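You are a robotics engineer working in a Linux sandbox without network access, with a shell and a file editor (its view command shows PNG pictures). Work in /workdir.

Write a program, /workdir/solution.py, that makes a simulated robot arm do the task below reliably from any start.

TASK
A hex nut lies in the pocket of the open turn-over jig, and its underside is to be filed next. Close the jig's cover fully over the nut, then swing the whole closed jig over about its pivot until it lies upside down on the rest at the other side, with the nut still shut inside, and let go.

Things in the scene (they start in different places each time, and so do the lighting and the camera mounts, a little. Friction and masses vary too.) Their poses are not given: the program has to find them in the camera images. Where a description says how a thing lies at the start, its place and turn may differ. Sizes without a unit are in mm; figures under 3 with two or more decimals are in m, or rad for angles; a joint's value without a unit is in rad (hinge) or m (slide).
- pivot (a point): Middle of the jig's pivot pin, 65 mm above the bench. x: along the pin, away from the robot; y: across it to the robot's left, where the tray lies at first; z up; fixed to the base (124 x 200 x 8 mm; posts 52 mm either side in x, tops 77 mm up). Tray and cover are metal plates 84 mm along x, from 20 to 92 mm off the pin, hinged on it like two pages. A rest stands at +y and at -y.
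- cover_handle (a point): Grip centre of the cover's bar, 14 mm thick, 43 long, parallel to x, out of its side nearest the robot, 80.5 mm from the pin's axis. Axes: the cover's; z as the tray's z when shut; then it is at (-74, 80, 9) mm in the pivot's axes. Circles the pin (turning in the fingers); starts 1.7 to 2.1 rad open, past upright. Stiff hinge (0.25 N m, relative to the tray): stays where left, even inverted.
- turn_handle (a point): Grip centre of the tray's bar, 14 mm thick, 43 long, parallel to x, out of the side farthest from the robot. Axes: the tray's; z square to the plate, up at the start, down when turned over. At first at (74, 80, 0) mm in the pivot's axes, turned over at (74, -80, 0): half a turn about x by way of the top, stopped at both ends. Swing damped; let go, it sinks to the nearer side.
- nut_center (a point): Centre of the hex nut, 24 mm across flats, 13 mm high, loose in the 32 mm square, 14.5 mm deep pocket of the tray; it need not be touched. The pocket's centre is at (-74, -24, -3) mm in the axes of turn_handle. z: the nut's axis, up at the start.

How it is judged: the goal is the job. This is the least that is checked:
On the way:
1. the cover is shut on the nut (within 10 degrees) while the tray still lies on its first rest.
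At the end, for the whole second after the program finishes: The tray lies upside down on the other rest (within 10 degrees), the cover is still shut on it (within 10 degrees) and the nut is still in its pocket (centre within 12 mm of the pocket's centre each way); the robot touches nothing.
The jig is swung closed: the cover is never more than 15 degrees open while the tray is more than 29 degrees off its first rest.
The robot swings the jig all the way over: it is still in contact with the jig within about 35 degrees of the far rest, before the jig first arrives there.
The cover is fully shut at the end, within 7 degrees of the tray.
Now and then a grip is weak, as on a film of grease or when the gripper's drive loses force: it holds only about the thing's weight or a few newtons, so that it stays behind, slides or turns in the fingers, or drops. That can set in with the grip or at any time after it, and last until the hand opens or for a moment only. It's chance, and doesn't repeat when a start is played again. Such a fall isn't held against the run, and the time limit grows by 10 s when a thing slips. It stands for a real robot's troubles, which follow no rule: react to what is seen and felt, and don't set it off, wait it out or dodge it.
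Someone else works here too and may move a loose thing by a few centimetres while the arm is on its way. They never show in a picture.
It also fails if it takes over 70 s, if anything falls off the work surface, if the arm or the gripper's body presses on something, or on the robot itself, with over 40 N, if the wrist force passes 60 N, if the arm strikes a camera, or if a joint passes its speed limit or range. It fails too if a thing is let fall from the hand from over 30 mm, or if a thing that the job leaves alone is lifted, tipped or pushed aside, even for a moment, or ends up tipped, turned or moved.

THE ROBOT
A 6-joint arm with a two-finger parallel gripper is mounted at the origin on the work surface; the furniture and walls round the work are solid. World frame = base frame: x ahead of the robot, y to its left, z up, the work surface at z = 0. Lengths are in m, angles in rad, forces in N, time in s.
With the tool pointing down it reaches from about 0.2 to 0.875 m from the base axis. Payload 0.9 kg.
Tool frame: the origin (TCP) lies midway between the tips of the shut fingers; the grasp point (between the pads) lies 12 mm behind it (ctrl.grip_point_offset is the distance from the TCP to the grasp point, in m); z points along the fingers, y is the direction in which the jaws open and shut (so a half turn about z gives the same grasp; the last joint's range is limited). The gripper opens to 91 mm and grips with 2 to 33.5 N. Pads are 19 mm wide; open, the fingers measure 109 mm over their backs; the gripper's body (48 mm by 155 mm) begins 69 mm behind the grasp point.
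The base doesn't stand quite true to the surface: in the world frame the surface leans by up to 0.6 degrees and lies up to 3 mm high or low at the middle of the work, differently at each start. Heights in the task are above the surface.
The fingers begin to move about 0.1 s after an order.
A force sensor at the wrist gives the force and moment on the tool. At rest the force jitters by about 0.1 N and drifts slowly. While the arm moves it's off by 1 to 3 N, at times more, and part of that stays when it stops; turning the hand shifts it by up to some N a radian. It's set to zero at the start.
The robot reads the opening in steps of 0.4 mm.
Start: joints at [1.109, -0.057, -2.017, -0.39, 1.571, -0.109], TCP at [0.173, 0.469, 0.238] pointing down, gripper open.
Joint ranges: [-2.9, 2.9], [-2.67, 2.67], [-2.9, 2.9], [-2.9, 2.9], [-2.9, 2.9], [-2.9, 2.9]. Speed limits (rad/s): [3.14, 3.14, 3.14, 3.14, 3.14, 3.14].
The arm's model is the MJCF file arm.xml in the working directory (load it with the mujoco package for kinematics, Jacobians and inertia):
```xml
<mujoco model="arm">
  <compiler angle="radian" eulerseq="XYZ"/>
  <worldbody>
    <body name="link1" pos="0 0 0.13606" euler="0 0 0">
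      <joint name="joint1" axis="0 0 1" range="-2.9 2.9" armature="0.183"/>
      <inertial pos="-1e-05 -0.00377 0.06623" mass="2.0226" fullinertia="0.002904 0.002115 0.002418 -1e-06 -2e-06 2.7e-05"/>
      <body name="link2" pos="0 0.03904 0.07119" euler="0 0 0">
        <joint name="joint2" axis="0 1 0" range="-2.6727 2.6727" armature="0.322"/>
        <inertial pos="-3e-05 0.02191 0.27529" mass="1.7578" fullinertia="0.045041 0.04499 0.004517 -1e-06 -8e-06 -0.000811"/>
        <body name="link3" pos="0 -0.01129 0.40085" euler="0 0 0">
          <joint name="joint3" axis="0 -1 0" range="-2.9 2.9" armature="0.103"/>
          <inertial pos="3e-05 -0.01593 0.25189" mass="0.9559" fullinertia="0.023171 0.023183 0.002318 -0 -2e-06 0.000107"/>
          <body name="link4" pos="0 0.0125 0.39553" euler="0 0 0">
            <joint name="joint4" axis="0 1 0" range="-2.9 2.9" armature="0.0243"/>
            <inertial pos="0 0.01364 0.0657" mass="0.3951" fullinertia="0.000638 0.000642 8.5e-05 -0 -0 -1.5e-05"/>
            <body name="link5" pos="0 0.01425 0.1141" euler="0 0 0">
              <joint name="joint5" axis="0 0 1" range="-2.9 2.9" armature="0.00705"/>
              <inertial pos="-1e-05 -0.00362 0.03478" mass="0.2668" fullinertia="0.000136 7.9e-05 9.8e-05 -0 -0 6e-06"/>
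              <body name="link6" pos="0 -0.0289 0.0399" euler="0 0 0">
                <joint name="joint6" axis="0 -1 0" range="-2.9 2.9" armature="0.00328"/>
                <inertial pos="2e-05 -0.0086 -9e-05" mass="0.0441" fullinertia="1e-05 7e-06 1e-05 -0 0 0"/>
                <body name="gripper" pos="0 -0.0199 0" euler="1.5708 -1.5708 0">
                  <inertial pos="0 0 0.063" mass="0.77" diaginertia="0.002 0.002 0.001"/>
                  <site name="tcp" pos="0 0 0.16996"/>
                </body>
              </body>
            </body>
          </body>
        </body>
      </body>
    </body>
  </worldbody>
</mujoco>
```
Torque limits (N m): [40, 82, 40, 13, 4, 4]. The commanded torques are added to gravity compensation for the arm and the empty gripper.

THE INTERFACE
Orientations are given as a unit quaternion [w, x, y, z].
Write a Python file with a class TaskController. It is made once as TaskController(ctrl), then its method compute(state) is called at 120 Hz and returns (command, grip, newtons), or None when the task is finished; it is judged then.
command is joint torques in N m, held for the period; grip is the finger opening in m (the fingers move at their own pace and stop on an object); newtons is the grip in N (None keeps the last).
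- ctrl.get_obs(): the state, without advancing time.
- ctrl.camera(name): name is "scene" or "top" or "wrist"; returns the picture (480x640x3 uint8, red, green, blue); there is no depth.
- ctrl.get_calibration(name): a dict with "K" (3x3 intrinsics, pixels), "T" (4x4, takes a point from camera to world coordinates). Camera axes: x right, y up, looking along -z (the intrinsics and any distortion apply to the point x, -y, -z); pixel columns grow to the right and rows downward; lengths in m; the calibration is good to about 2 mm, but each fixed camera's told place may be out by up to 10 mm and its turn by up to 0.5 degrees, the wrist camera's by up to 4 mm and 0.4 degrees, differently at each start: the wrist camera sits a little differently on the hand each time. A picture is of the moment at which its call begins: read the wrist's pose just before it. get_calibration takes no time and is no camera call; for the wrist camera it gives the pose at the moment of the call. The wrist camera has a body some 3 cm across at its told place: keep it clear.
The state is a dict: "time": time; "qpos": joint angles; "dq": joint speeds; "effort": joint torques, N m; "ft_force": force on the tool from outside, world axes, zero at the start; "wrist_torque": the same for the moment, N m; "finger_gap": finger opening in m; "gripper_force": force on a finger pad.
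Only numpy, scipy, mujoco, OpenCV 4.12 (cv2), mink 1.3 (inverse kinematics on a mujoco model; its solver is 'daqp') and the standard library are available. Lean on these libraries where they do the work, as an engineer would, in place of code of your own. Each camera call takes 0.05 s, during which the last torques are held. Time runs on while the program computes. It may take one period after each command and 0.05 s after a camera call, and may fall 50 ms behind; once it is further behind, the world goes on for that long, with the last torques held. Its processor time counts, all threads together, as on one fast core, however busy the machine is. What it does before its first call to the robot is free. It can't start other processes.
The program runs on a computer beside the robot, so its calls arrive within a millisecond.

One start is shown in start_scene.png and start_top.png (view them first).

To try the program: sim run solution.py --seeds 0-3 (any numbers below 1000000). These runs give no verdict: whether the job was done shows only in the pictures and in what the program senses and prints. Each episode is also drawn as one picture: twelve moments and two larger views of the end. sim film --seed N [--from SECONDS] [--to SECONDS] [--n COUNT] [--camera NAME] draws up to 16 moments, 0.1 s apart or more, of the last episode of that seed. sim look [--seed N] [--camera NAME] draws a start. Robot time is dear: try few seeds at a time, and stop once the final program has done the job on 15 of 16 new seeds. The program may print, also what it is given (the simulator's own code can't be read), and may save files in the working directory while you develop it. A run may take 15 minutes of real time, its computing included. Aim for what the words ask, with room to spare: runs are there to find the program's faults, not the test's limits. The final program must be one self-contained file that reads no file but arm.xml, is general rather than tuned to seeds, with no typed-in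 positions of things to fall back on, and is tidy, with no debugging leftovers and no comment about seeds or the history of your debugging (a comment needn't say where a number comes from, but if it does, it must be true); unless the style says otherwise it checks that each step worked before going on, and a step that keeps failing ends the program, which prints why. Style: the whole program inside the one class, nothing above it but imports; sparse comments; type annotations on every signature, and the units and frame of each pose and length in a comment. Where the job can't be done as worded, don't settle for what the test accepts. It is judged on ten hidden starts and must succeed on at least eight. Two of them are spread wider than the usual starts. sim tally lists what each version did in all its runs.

View /workdir/start_scene.png

View /workdir/start_top.png

```bash
cd /workdir; ls -la; cat arm.xml; sim --help; sim run --help; sim look --help; sim film --help; nproc
```

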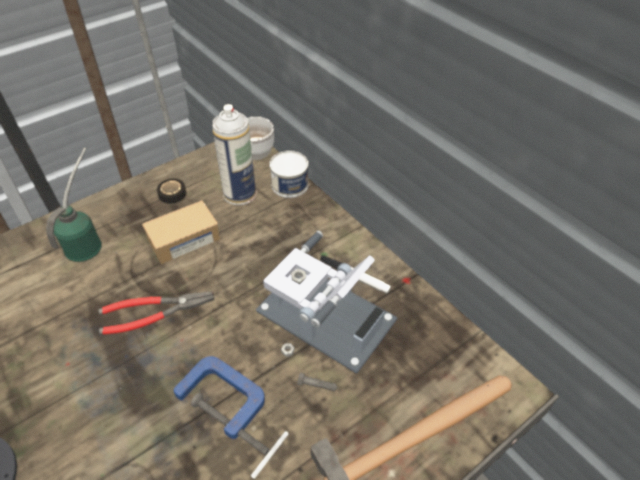

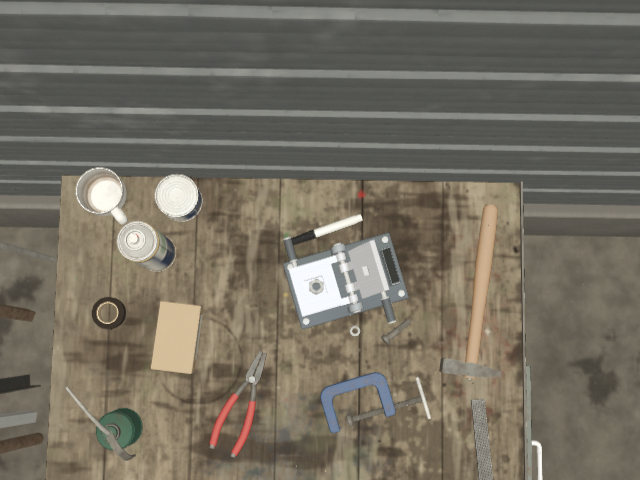

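```text
total 836
drwxr-xr-x  3 agent agent   4096 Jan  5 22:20 .
drwxr-xr-x 23 root  root    4096 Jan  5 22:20 ..
-rw-r--r--  1 agent agent   2070 Jan  1  1970 arm.xml
drwxr-xr-x  2 agent agent   4096 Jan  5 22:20 pics
-rw-r--r--  1 agent agent 458436 Jan  1  1970 start_scene.png
-rw-r--r--  1 agent agent 379615 Jan  1  1970 start_top.png
<mujoco model="arm">
  <compiler angle="radian" eulerseq="XYZ"/>
  <worldbody>
    <body name="link1" pos="0 0 0.13606" euler="0 0 0">
      <joint name="joint1" axis="0 0 1" range="-2.9 2.9" armature="0.183"/>
      <inertial pos="-1e-05 -0.00377 0.06623" mass="2.0226" fullinertia="0.002904 0.002115 0.002418 -1e-06 -2e-06 2.7e-05"/>
      <body name="link2" pos="0 0.03904 0.07119" euler="0 0 0">
        <joint name="joint2" axis="0 1 0" range="-2.6727 2.6727" armature="0.322"/>
        <inertial pos="-3e-05 0.02191 0.27529" mass="1.7578" fullinertia="0.045041 0.04499 0.004517 -1e-06 -8e-06 -0.000811"/>
        <body name="link3" pos="0 -0.01129 0.40085" euler="0 0 0">
          <joint name="joint3" axis="0 -1 0" range="-2.9 2.9" armature="0.103"/>
          <inertial pos="3e-05 -0.01593 0.25189" mass="0.9559" fullinertia="0.023171 0.023183 0.002318 -0 -2e-06 0.000107"/>
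          <body name="link4" pos="0 0.0125 0.39553" euler="0 0 0">
            <joint name="joint4" axis="0 1 0" range="-2.9 2.9" armature="0.0243"/>
            <inertial pos="0 0.01364 0.0657" mass="0.3951" fullinertia="0.000638 0.000642 8.5e-05 -0 -0 -1.5e-05"/>
            <body name="link5" pos="0 0.01425 0.1141" euler="0 0 0">
              <joint name="joint5" axis="0 0 1" range="-2.9 2.9" armature="0.00705"/>
              <inertial pos="-1e-05 -0.00362 0.03478" mass="0.2668" fullinertia="0.000136 7.9e-05 9.8e-05 -0 -0 6e-06"/>
              <body name="link6" pos="0 -0.0289 0.0399" euler="0 0 0">
                <joint name="joint6" axis="0 -1 0" range="-2.9 2.9" armature="0.00328"/>
                <inertial pos="2e-05 -0.0086 -9e-05" mass="0.0441" fullinertia="1e-05 7e-06 1e-05 -0 0 0"/>
                <body name="gripper" pos="0 -0.0199 0" euler="1.5708 -1.5708 0">
                  <inertial pos="0 0 0.063" mass="0.77" diaginertia="0.002 0.002 0.001"/>
                  <site name="tcp" pos="0 0 0.16996"/>
                </body>
              </body>
            </body>
          </body>
        </body>
      </body>
    </body>
  </worldbody>
</mujoco>usage: sim [-h] {run,look,film,tally} ...

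positional arguments:
  {run,look,film,tally}

options:
  -h, --help            show this help message and exit
usage: sim run [-h] [--seeds SEEDS] [--film] program

positional arguments:
  program

options:
  -h, --help     show this help message and exit
  --seeds SEEDS
  --film
usage: sim look [-h] [--seed SEED] [--camera CAMERA]

options:
  -h, --help       show this help message and exit
  --seed SEED
  --camera CAMERA
usage: sim film [-h] [--seed SEED] [--from START] [--to STOP] [--n N]
                [--camera CAMERA]

options:
  -h, --help       show this help message and exit
  --seed SEED
  --from START
  --to STOP
  --n N
  --camera CAMERA
4
```

```bash
cd /workdir; for s in 0 1 2 3 4 5; do sim look --seed $s --camera top; done; sim look --seed 0 --camera wrist; sim look --seed 1;  ls pics; python -c "
import cv2
a=cv2.imread('start_top.png')[210:350,260:430];b=cv2.imread('start_scene.png')[225:365,245:415]
cv2.imwrite('z.png',cv2.resize(cv2.hconcat([a,b]),None,fx=5,fy=5,interpolation=cv2.INTER_CUBIC))"
```

View /workdir/z.png

```text
picture: /workdir/pics/look_1.png
picture: /workdir/pics/look_2.png
picture: /workdir/pics/look_3.png
picture: /workdir/pics/look_4.png
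picture: /workdir/pics/look_5.png
picture: /workdir/pics/look_6.png
picture: /workdir/pics/look_7.png
picture: /workdir/pics/look_8.png
look_1.png
look_2.png
look_3.png
look_4.png
look_5.png
look_6.png
look_7.png
look_8.png
```

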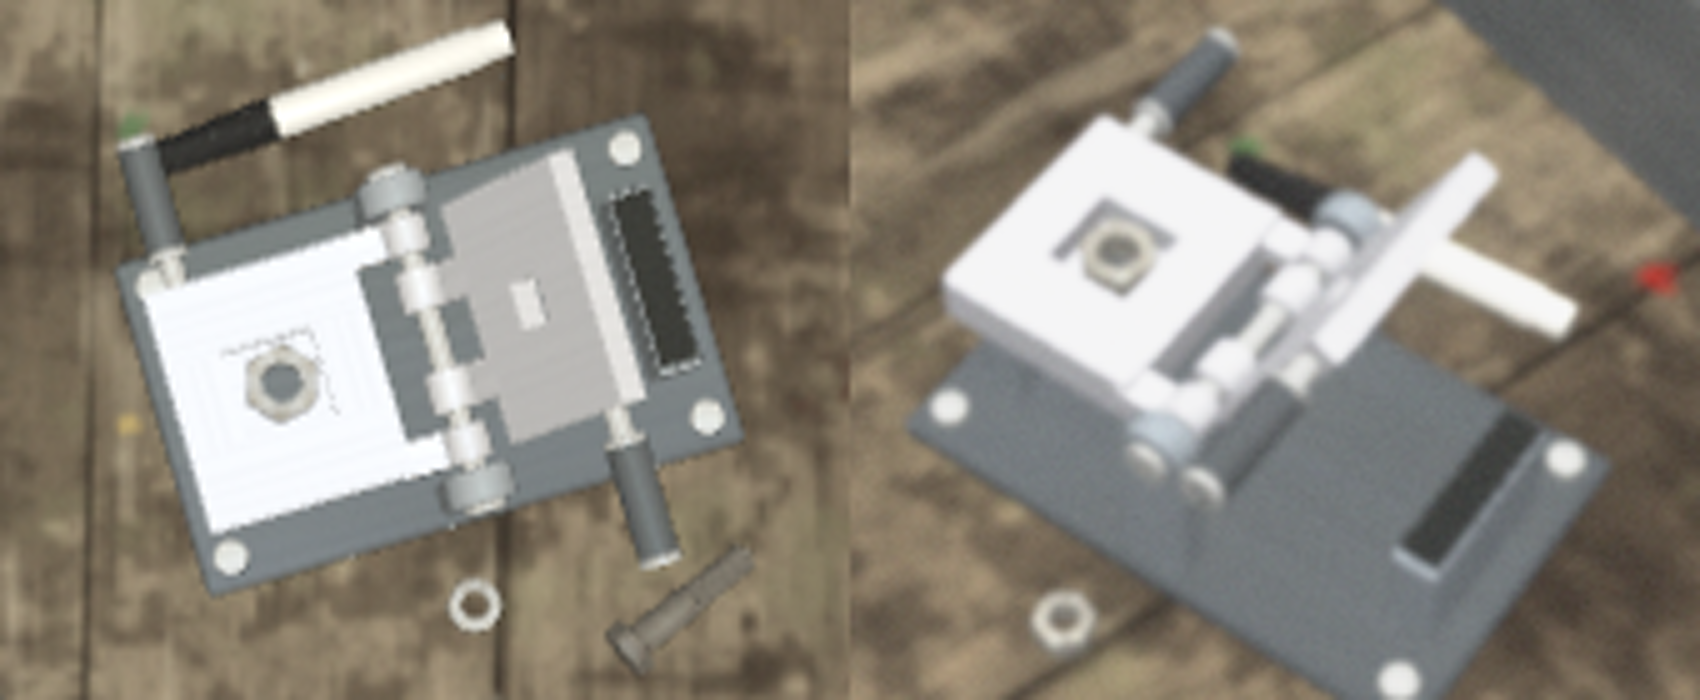

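```bash
cd /workdir; python -c "
import cv2
I=[cv2.imread(f'pics/look_{i}.png') for i in range(1,9)];print([i.shape for i in I]);I.append(I[0]*0)
cv2.imwrite('z.png',cv2.vconcat([cv2.hconcat(I[k:k+3]) for k in (0,3,6)]))"
```

View /workdir/z.png

```text
[(480, 640, 3), (480, 640, 3), (480, 640, 3), (480, 640, 3), (480, 640, 3), (480, 640, 3), (480, 640, 3), (480, 640, 3)]
```

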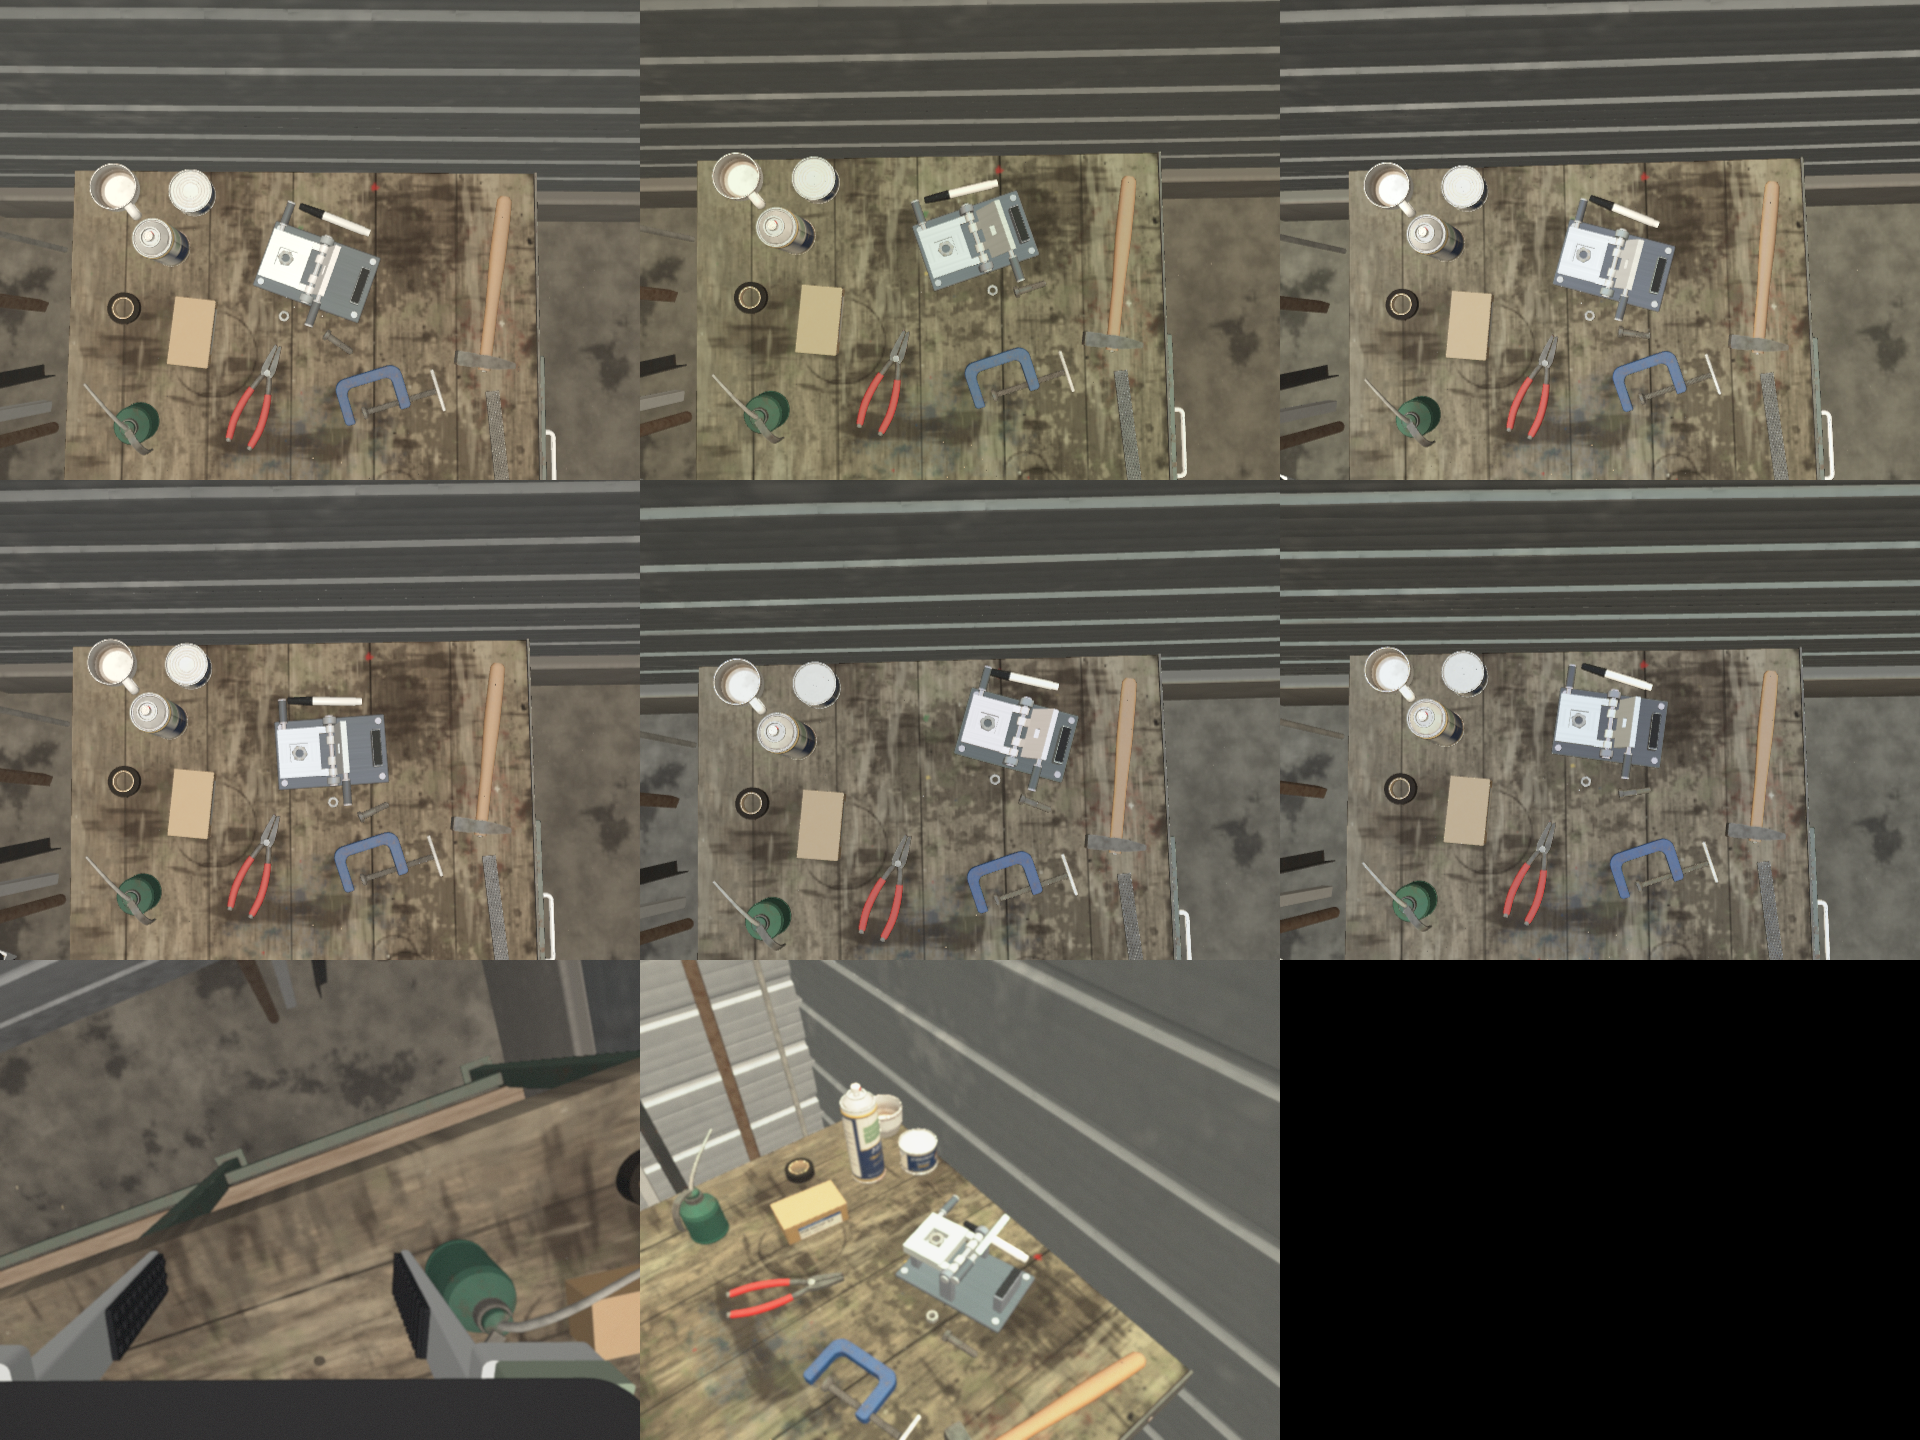

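```bash
cd /workdir; mkdir -p data; cat > probe.py <<'E'
import numpy as np, pickle
class TaskController:
    def __init__(s,c): s.c=c
    def compute(s,st):
        np.set_printoptions(precision=4,suppress=True)
        print(st, s.c.grip_point_offset)
        d={}
        for n in ("scene","top","wrist"):
            k=s.c.get_calibration(n); print(n,k); d[n]=(k,s.c.camera(n))
        pickle.dump(d,open('data/p0.pkl','wb'))
E
sim run probe.py --seeds 0; python -c "
import mujoco,numpy as np
np.set_printoptions(precision=4,suppress=True)
m=mujoco.MjModel.from_xml_path('arm.xml');d=mujoco.MjData(m);d.qpos[:]=[1.109, -0.057, -2.017, -0.39, 1.571, -0.109];mujoco.mj_forward(m,d);print(d.site_xpos,d.site_xmat.reshape(3,3),d.xpos)"
```

```text
seed 0: ran (1.45 s)
  peaks (forces smoothed over 0.04 s; joint_speed as a share of its limit): {'wrist_N': 0.4, 'joint_speed': 0.02}
  printed:
    {'time': 0.0, 'qpos': array([ 1.1096, -0.0549, -2.02  , -0.3869,  1.5734, -0.1092]), 'dq': array([ 0.0018, -0.0011, -0.0037, -0.0015, -0.0031, -0.0001]), 'effort': array([ 0.014 , -8.3799,  9.3696, -1.9985, -0.0071,  0.0142]), 'ft_force': array([0., 0., 0.]), 'wrist_torque': array([-0.    , -0.0005,  0.0003]), 'gripper_force': 0.0, 'finger_gap': 0.09124499999999999} 0.0115
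    scene {'K': array([[551.4594,   0.    , 314.4802],
           [  0.    , 551.4594, 241.615 ],
           [  0.    ,   0.    ,   1.    ]]), 'T': array([[ 0.78  ,  0.4705, -0.4125,  0.2094],
           [-0.625 ,  0.5538, -0.5501, -0.5028],
           [-0.0304,  0.6869,  0.7261,  0.7539],
           [ 0.    ,  0.    ,  0.    ,  1.    ]])}
    top {'K': array([[807.1206,   0.    , 320.3916],
           [  0.    , 807.1206, 246.2471],
           [  0.    ,   0.    ,   1.    ]]), 'T': array([[-0.0002,  0.9959, -0.0904,  0.4677],
           [-1.    , -0.0005, -0.0041, -0.0136],
           [-0.0041,  0.0904,  0.9959,  1.452 ],
           [ 0.    ,  0.    ,  0.    ,  1.    ]])}
    wrist {'K': array([[399.2843,   0.    , 316.3207],
           [  0.    , 399.2843, 234.2574],
           [  0.    ,   0.    ,   1.    ]]), 'T': array([[ 0.9387,  0.331 ,  0.096 ,  0.2111],
           [-0.3446,  0.9036,  0.2546,  0.5295],
           [-0.0025, -0.2721,  0.9623,  0.3836],
           [ 0.    ,  0.    ,  0.    ,  1.    ]])}
1 run
[[0.1727 0.4695 0.2387]] [[ 0.3455  0.9384  0.0002]
 [ 0.9384 -0.3455  0.0008]
 [ 0.0008 -0.0001 -1.    ]] [[ 0.      0.      0.    ]
 [ 0.      0.      0.1361]
 [-0.035   0.0174  0.2072]
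 [-0.035  -0.0081  0.6074]
 [ 0.1168  0.3251  0.4574]
 [ 0.1549  0.4336  0.4575]
 [ 0.1727  0.4693  0.4286]
 [ 0.1727  0.4694  0.4087]]
```

```bash
cd /workdir; cat > probe.py <<'E'
import numpy as np, pickle, mujoco
from scipy.spatial.transform import Rotation as Rot
from scipy.linalg import eigh
class TaskController:
    def __init__(s,c):
        s.c=c; s.m=mujoco.MjModel.from_xml_path('arm.xml'); s.d=mujoco.MjData(s.m); s.g=s.job(); s.log=[]; s.pics=[]; s.v=np.zeros(6); s.vp=np.zeros(6); s.I=np.zeros(6); s.grip=0.091
    def compute(s,st):
        m,d=s.m,s.d; d.qpos[:]=st['qpos']; d.qvel[:]=st['dq']; mujoco.mj_forward(m,d)
        s.t=st['time']; s.p=d.site_xpos[0].copy(); s.R=d.site_xmat[0].reshape(3,3).copy()
        J=np.zeros((6,6)); mujoco.mj_jacSite(m,d,J[:3],J[3:],0); M=np.zeros((6,6))
        for i in range(6): mujoco.mj_mulM(m,d,M[i],np.eye(6)[i].copy())
        try: next(s.g)
        except StopIteration:
            pickle.dump((s.log,s.pics),open('data/p1.pkl','wb')); return None
        K=np.diag([900,900,900,14,14,5.])
        e=np.r_[s.pd-s.p,Rot.from_matrix(s.Rd@s.R.T).as_rotvec()]
        w,V=eigh(J.T@K@J,M); B=M@V; D=B@np.diag(1.5*np.sqrt(w))@B.T
        qd=np.linalg.solve(J,s.v); a=(qd-s.vp)*120; s.vp=qd
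        s.I+=K@e*3/120
        tau=J.T@(K@e+s.I)+D@(qd-st['dq'])+M@a
        s.log.append(np.r_[s.t,e,st['qpos'],st['dq'],tau,st['ft_force'],st['finger_gap'],st['gripper_force'],qd,M@a])
        return tau,s.grip,10
    def move(s,p,R,T):
        p0,R0,t0=s.pd,s.Rd,s.t; r=Rot.from_matrix(R@R0.T).as_rotvec(); p=np.array(p)
        while True:
            u=min(1,(s.t-t0)/T); k=u**3*(10-15*u+6*u*u); dk=30*u*u*(1-u)**2/T
            s.pd=p0+k*(p-p0); s.Rd=Rot.from_rotvec(k*r).as_matrix()@R0; s.v=dk*np.r_[p-p0,r]
            yield
            if u>=1: break
    def snap(s,n='wrist'):
        yield from s.move(s.pd,s.Rd,0.5)
        k=s.c.get_calibration(n); s.pics.append((k,s.c.camera(n),s.p,s.R))
    def job(s):
        s.pd,s.Rd=s.p,s.R
        D=lambda y,t=0: Rot.from_euler('ZY',[y,t]).as_matrix()@np.diag([1,-1,-1.])
        yield from s.move(s.p+[0,0,.09],s.R,.8)
        yield from s.move([.42,.1,.33],D(0),1.8)
        yield from s.move([.52,0,.2],D(-.32,-.2),1.5); yield from s.snap()
        s.grip=.05
        yield from s.move([.50,0.02,.19],D(-.32,0),1.); yield from s.snap()
        yield from s.move([.55,.04,.19],D(.9,0.1),1.5); yield from s.snap()
        s.grip=.014
        yield from s.move([.53,-.07,.19],D(-1.5,0.1),2.2); yield from s.snap()
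        s.grip=.09
        yield from s.move([.42,.04,.16],D(-.32,-.8),2); yield from s.snap()
E
sim run probe.py --seeds 0; python -c "
import pickle,cv2,numpy as np
L,P=pickle.load(open('data/p1.pkl','rb'));L=np.array(L)
I=[p[1][...,::-1] for p in P];I.append(I[0]*0)
cv2.imwrite('z.png',cv2.vconcat([cv2.hconcat(I[k:k+3]) for k in (0,3)]))
np.set_printoptions(precision=2,suppress=True,linewidth=200)
for l in L[::24]: print(round(l[0],2),l[1:7]*1000,l[19:25],l[25:28],l[28]*1000)
for k,_,p,R in P: print(R.T@(k['T'][:3,3]-p)*1000)
import matplotlib"
```

View /workdir/z.png

```text
seed 0: ran (14.77 s)
  peaks (forces smoothed over 0.04 s; joint_speed as a share of its limit): {'wrist_N': 2.22, 'joint_speed': 0.59}
seed 0 drawn, picture: /workdir/pics/film_2_0.png
1 run
0.0 [0. 0. 0. 0. 0. 0.] [-0.02 -0.02  0.05 -0.02 -0.    0.  ] [0. 0. 0.] 91.24499999999999
0.2 [ -1.06  -2.38   3.02 -10.71   5.03  -0.08] [ 0.19 -3.4   1.79  0.38 -0.03  0.  ] [-0.55  1.21 -0.59] 90.86
0.4 [ -1.76  -2.06   4.24 -33.    16.21   1.42] [ 0.38 -2.08  1.68  0.61  0.09 -0.01] [-1.18  0.1   0.36] 90.86
0.6 [  0.69   0.85   1.74 -40.71  17.77   0.46] [ 0.03 -0.18  0.39  0.67 -0.04 -0.  ] [-0.65 -0.3   0.29] 90.86
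0.8 [  0.67   3.1   -0.56 -27.27  16.93  -0.1 ] [ 0.19 -0.1   0.95  0.38  0.12 -0.  ] [-0.37  0.13 -0.38] 90.86
1.0 [  2.08   1.65  -0.9  -17.1   16.34 -10.86] [-1.54 -1.69  1.14  0.42 -0.13  0.08] [-0.27  0.63 -0.7 ] 90.86
1.2 [  0.62  -1.7   -0.03  20.96  14.18 -16.87] [-2.06 -2.53  0.32  0.61 -0.14  0.12] [ 0.66  1.65 -0.87] 90.86
1.4 [ -0.69  -3.75  -3.    75.83 -17.43 -13.6 ] [-2.35 -1.87 -1.39  0.69 -0.12  0.13] [ 0.15  2.36 -1.07] 90.86
1.6 [ -2.88  -5.26  -3.61 109.98 -62.5   -6.96] [-2.29 -1.9  -1.28  0.42 -0.09  0.11] [1.15 1.3  0.32] 90.86
1.8 [ -4.21  -3.84  -2.85  95.54 -90.41  -0.48] [-1.74 -1.33 -0.97 -0.1   0.08  0.08] [ 0.45  0.18 -1.31] 90.86
2.0 [ -2.75  -1.47  -3.24  41.47 -98.51  -0.04] [-0.82 -1.1  -1.34 -0.45  0.11  0.03] [ 2.6  -1.95 -0.04] 90.86
2.2 [ -2.03   1.7   -2.01 -15.64 -65.96  -1.82] [ 0.01 -1.45 -1.3  -0.47  0.16  0.01] [ 1.16 -3.27 -0.18] 90.86
2.4 [ -1.11   3.37  -0.35 -48.23 -27.9   -4.61] [ 0.28 -1.84 -1.26 -0.4   0.12  0.03] [ 2.52 -2.88 -1.  ] 90.86
2.6 [ -0.12   2.96   0.31 -52.52  -1.8   -6.78] [-0.13 -1.37 -1.15 -0.38 -0.08  0.07] [ 2.2  -2.5  -0.31] 90.86
2.8 [  0.79   2.98   0.39 -43.45  12.76  -1.45] [-0.26 -0.68 -1.37 -0.46 -0.1   0.09] [ 2.73 -2.1  -0.65] 90.86
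3.0 [  4.24   0.94  -1.43 -20.91  29.02   4.88] [-1.1   2.22 -1.79 -0.74 -0.07  0.12] [ 1.4  -3.81  0.88] 90.86
3.2 [ 6.65  0.13 -2.08 -3.33 49.54 16.09] [-1.18  3.13 -1.47 -0.83 -0.09  0.1 ] [ 1.67 -3.24  0.03] 90.86
3.4 [ 5.24 -0.3  -1.48 -2.96 42.01 14.36] [-0.85  2.55 -0.94 -0.83 -0.07  0.08] [ 1.61 -3.74  1.02] 90.86
3.6 [ 2.23  0.19 -0.91 -8.81 17.11  7.91] [-0.5   1.73 -0.86 -0.7  -0.04  0.08] [ 1.73 -2.8  -1.13] 90.86
3.8 [ -0.31  -0.12   0.07 -10.09  -0.69   2.08] [-0.43  0.9  -0.67 -0.59 -0.05  0.09] [ 2.97 -3.73  0.57] 90.86
4.0 [-1.71 -0.    0.69 -7.26 -3.73  4.42] [-0.42  0.93 -0.88 -0.42 -0.05  0.07] [ 1.94 -3.03  0.11] 90.86
4.2 [-1.7  -0.05  1.2  -3.29 -0.8   4.5 ] [-0.41  1.37 -1.05 -0.33 -0.05  0.06] [ 2.42 -3.38  0.46] 90.86
4.4 [-1.58  0.4   1.43  0.23  1.33  4.37] [-0.35  0.93 -0.9  -0.36  0.    0.06] [ 2.16 -3.27  0.27] 90.86
4.6 [-1.62  0.18  1.4   0.36  1.66  3.89] [-0.31  0.63 -1.04 -0.28 -0.02  0.05] [ 2.4  -3.28  0.31] 90.86
4.85 [-2.44  0.62  1.44  1.27 12.89  3.07] [ 0.16  0.13 -1.19  0.24  0.08  0.03] [ 2.49 -3.72  0.23] 87.00999999999999
5.05 [-3.26  1.16  4.4  -2.92 44.22 -0.18] [ 0.66 -1.56 -0.31  0.46  0.08 -0.02] [ 2.43 -3.74  0.11] 58.905
5.25 [-1.74  1.04  6.7  -4.06 73.15 -5.99] [ 0.58 -2.13  0.97  0.45  0.06  0.  ] [ 2.54 -4.62  0.47] 50.05
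5.45 [  2.01   0.45   4.35  -1.74  85.63 -11.3 ] [ 0.44 -1.47  1.34  0.49  0.05  0.06] [ 2.14 -3.38  0.18] 50.05
5.65 [ 3.68  0.37  1.04 -4.34 62.64 -5.86] [ 0.57 -0.78  1.22  0.5   0.05  0.06] [ 2.05 -3.26  0.04] 50.05
5.85 [ 4.71  0.17 -2.38 -6.78 34.49 -1.9 ] [0.56 0.87 0.9  0.44 0.05 0.06] [ 2.57 -3.45 -0.33] 50.05
6.05 [ 5.1   0.11 -3.97 -7.66 22.78  0.28] [0.55 2.05 0.8  0.39 0.02 0.06] [ 2.32 -3.28 -0.16] 50.05
6.3 [ 3.12  0.15 -2.18 -8.33 17.36  8.76] [ 0.68  1.92  1.14  0.37 -0.05 -0.03] [ 1.87 -3.82 -0.17] 50.05
6.5 [ 1.61  0.1  -1.09 -5.26 13.44 33.89] [ 0.74  2.18  1.18  0.42 -0.06 -0.24] [ 1.11 -3.51 -0.59] 50.05
6.7 [ 0.86 -0.57 -0.28 -1.72 12.41 35.47] [ 0.66  2.05  1.32  0.41 -0.11 -0.39] [ 3.85 -2.96  0.66] 50.05
6.9 [ 0.66 -0.18 -0.01  2.72 12.41 23.38] [ 0.67  1.9   1.33  0.38 -0.08 -0.45] [ 1.46 -1.71  1.32] 50.05
7.1 [ 0.47  0.   -0.06 -0.31  8.66  0.99] [ 0.64  1.89  1.09  0.41 -0.07 -0.39] [ 2.   -0.51  0.54] 50.05
7.3 [  0.07   0.21  -0.01  -2.93   0.67 -20.36] [ 0.47  1.63  1.03  0.38 -0.09 -0.26] [ 0.91 -0.45 -0.8 ] 50.05
7.5 [ -0.43   0.27  -0.04  -4.25  -7.37 -34.15] [ 0.52  1.71  0.9   0.37 -0.06 -0.1 ] [ 0.69 -0.15 -0.45] 50.05
7.7 [ -0.69   0.31  -0.05  -4.18 -11.68 -33.81] [ 0.62  1.75  1.01  0.32 -0.04  0.01] [ 0.68 -0.19 -0.68] 50.05
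7.9 [ -0.66   0.31  -0.07  -3.89 -11.98 -29.39] [ 0.65  1.77  0.91  0.33 -0.03  0.08] [ 0.72  0.03 -0.41] 50.05
8.1 [ -0.61   0.12  -0.05  -2.59 -10.83 -13.67] [ 0.57  1.73  0.83  0.32 -0.06  0.07] [ 0.91 -0.18 -0.31] 50.05
8.35 [-0.66 -0.12 -0.08  1.   -9.75 -9.37] [ 0.16  1.59  0.85  0.32 -0.07  0.1 ] [ 0.4  -0.85 -0.12] 48.894999999999996
8.55 [ -0.63  -1.17   0.17  15.7   -8.   -22.97] [-1.04  1.33  1.    0.32 -0.09  0.21] [ 1.16 -0.51 -0.84] 22.715
8.75 [ -1.06  -1.23   0.95  25.77  -5.67 -33.68] [-1.1   0.79  1.06  0.39  0.07  0.35] [ 2.59 -0.22 -0.1 ] 14.245
8.95 [ -1.72  -1.03   1.59  20.59  -9.13 -28.55] [-1.06 -0.03  1.05  0.41  0.09  0.46] [ 0.06 -2.38 -1.36] 13.86
9.15 [ -2.56  -0.45   1.87  10.99 -20.58 -13.6 ] [-0.89 -0.95  0.85  0.44  0.11  0.52] [ 3.11 -2.54 -0.05] 13.86
9.35 [ -3.55   0.47   2.1    4.21 -39.84   0.95] [-0.74 -2.09  0.92  0.37  0.14  0.51] [ 2.71 -3.62 -0.91] 13.86
9.55 [ -3.97   0.72   0.18  -9.23 -60.14   7.11] [-0.45 -1.87 -0.05  0.34  0.09  0.45] [ 2.33 -4.88 -1.45] 13.86
9.75 [ -4.39   0.66  -1.58 -13.42 -81.86   4.1 ] [-0.47 -1.74 -1.04  0.33  0.07  0.36] [ 0.97 -5.83 -0.62] 13.86
9.95 [ -3.92   0.44  -1.94 -14.5  -98.9    2.79] [-0.47 -1.98 -0.98 -0.19  0.07  0.23] [ 0.02 -5.19 -1.14] 13.86
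10.15 [ -3.3    0.29  -2.34 -14.06 -99.29   4.13] [-0.38 -1.96 -1.28 -0.43  0.07  0.11] [ 0.2  -5.01 -1.1 ] 13.86
10.35 [ -2.88   0.09  -1.43  -7.16 -72.83   6.99] [-0.54 -2.12 -1.19 -0.52  0.06  0.06] [ 0.13 -6.17 -0.88] 13.86
10.55 [ -1.36  -0.3   -0.67   2.2  -34.19   7.65] [-0.61 -1.89 -1.12 -0.54  0.08  0.05] [ 0.39 -5.81 -0.27] 13.86
10.75 [ 0.28 -0.14 -0.12  4.19  3.24 12.41] [-0.54 -1.73 -1.03 -0.48  0.07  0.03] [ 0.03 -6.24 -0.05] 13.86
11.0 [ 1.39 -0.19  0.31  5.87 31.34 16.2 ] [-0.26 -1.98 -1.02 -0.43  0.07  0.01] [ 0.46 -5.93 -0.68] 13.86
11.2 [  1.82   1.11   0.38 -11.2   33.61  32.15] [ 0.97 -2.12 -1.37 -0.44  0.02 -0.13] [-0.28 -5.27 -0.82] 30.029999999999998
11.4 [  1.21   1.68   0.08 -32.32  15.95  23.17] [ 1.47 -2.27 -1.69 -0.59 -0.13 -0.16] [ 0.78 -6.69 -0.93] 59.675
11.6 [ -0.3    1.08  -0.56 -23.61 -17.02  33.35] [ 1.27 -1.91 -2.08 -0.79 -0.21 -0.16] [ 0.52 -5.94  0.13] 87.00999999999999
11.8 [ -1.3   -0.33  -1.13  -4.92 -36.88  67.27] [ 0.92 -1.29 -1.96 -1.11 -0.29 -0.19] [ 0.63 -5.36  1.14] 90.08999999999999
12.0 [ -0.42  -1.25  -1.61   7.63 -32.52 101.59] [ 0.74  0.1  -1.44 -1.36 -0.22 -0.25] [ 2.2  -5.81 -0.27] 90.08999999999999
12.2 [  5.47  -2.64  -5.92   3.58 -34.35  95.52] [ 0.28  2.48 -0.87 -1.05 -0.12 -0.29] [ 1.67 -5.2   2.65] 90.08999999999999
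12.4 [  6.65  -1.99  -7.72  -2.82 -62.39  64.76] [ 0.44  2.14 -0.76 -0.81  0.09 -0.24] [ 0.58 -3.09  0.66] 90.08999999999999
12.6 [  4.31  -1.19  -7.31  -4.34 -81.36  35.03] [ 0.3   1.75 -0.72 -0.66  0.1  -0.17] [ 2.03 -2.5   2.23] 90.08999999999999
12.8 [  2.45  -1.04  -5.95  -0.69 -75.21  12.65] [-0.14  1.95 -0.71 -0.56  0.07 -0.07] [ 1.63 -3.    1.92] 90.08999999999999
13.0 [  0.62  -1.2   -3.36  -0.68 -50.13   8.26] [-0.37  2.06 -0.77 -0.63 -0.08 -0.07] [ 1.93 -3.65  1.98] 90.08999999999999
13.2 [ -1.06  -0.74  -0.93   1.71 -20.08   5.99] [-0.32  1.87 -0.71 -0.64 -0.07 -0.07] [ 1.67 -3.11  2.42] 90.08999999999999
13.4 [-1.74 -0.42  0.93  5.73  8.26  0.51] [-0.34  1.76 -0.66 -0.59 -0.06 -0.07] [ 1.82 -3.09  2.06] 90.08999999999999
[  70.16   15.95 -148.52]
[  70.16   15.94 -148.52]
[  70.16   15.95 -148.54]
[  70.16   15.95 -148.53]
[  70.16   15.95 -148.52]
Traceback (most recent call last):
  File "<string>", line 9, in <module>
    import matplotlib
ModuleNotFoundError: No module named 'matplotlib'
```

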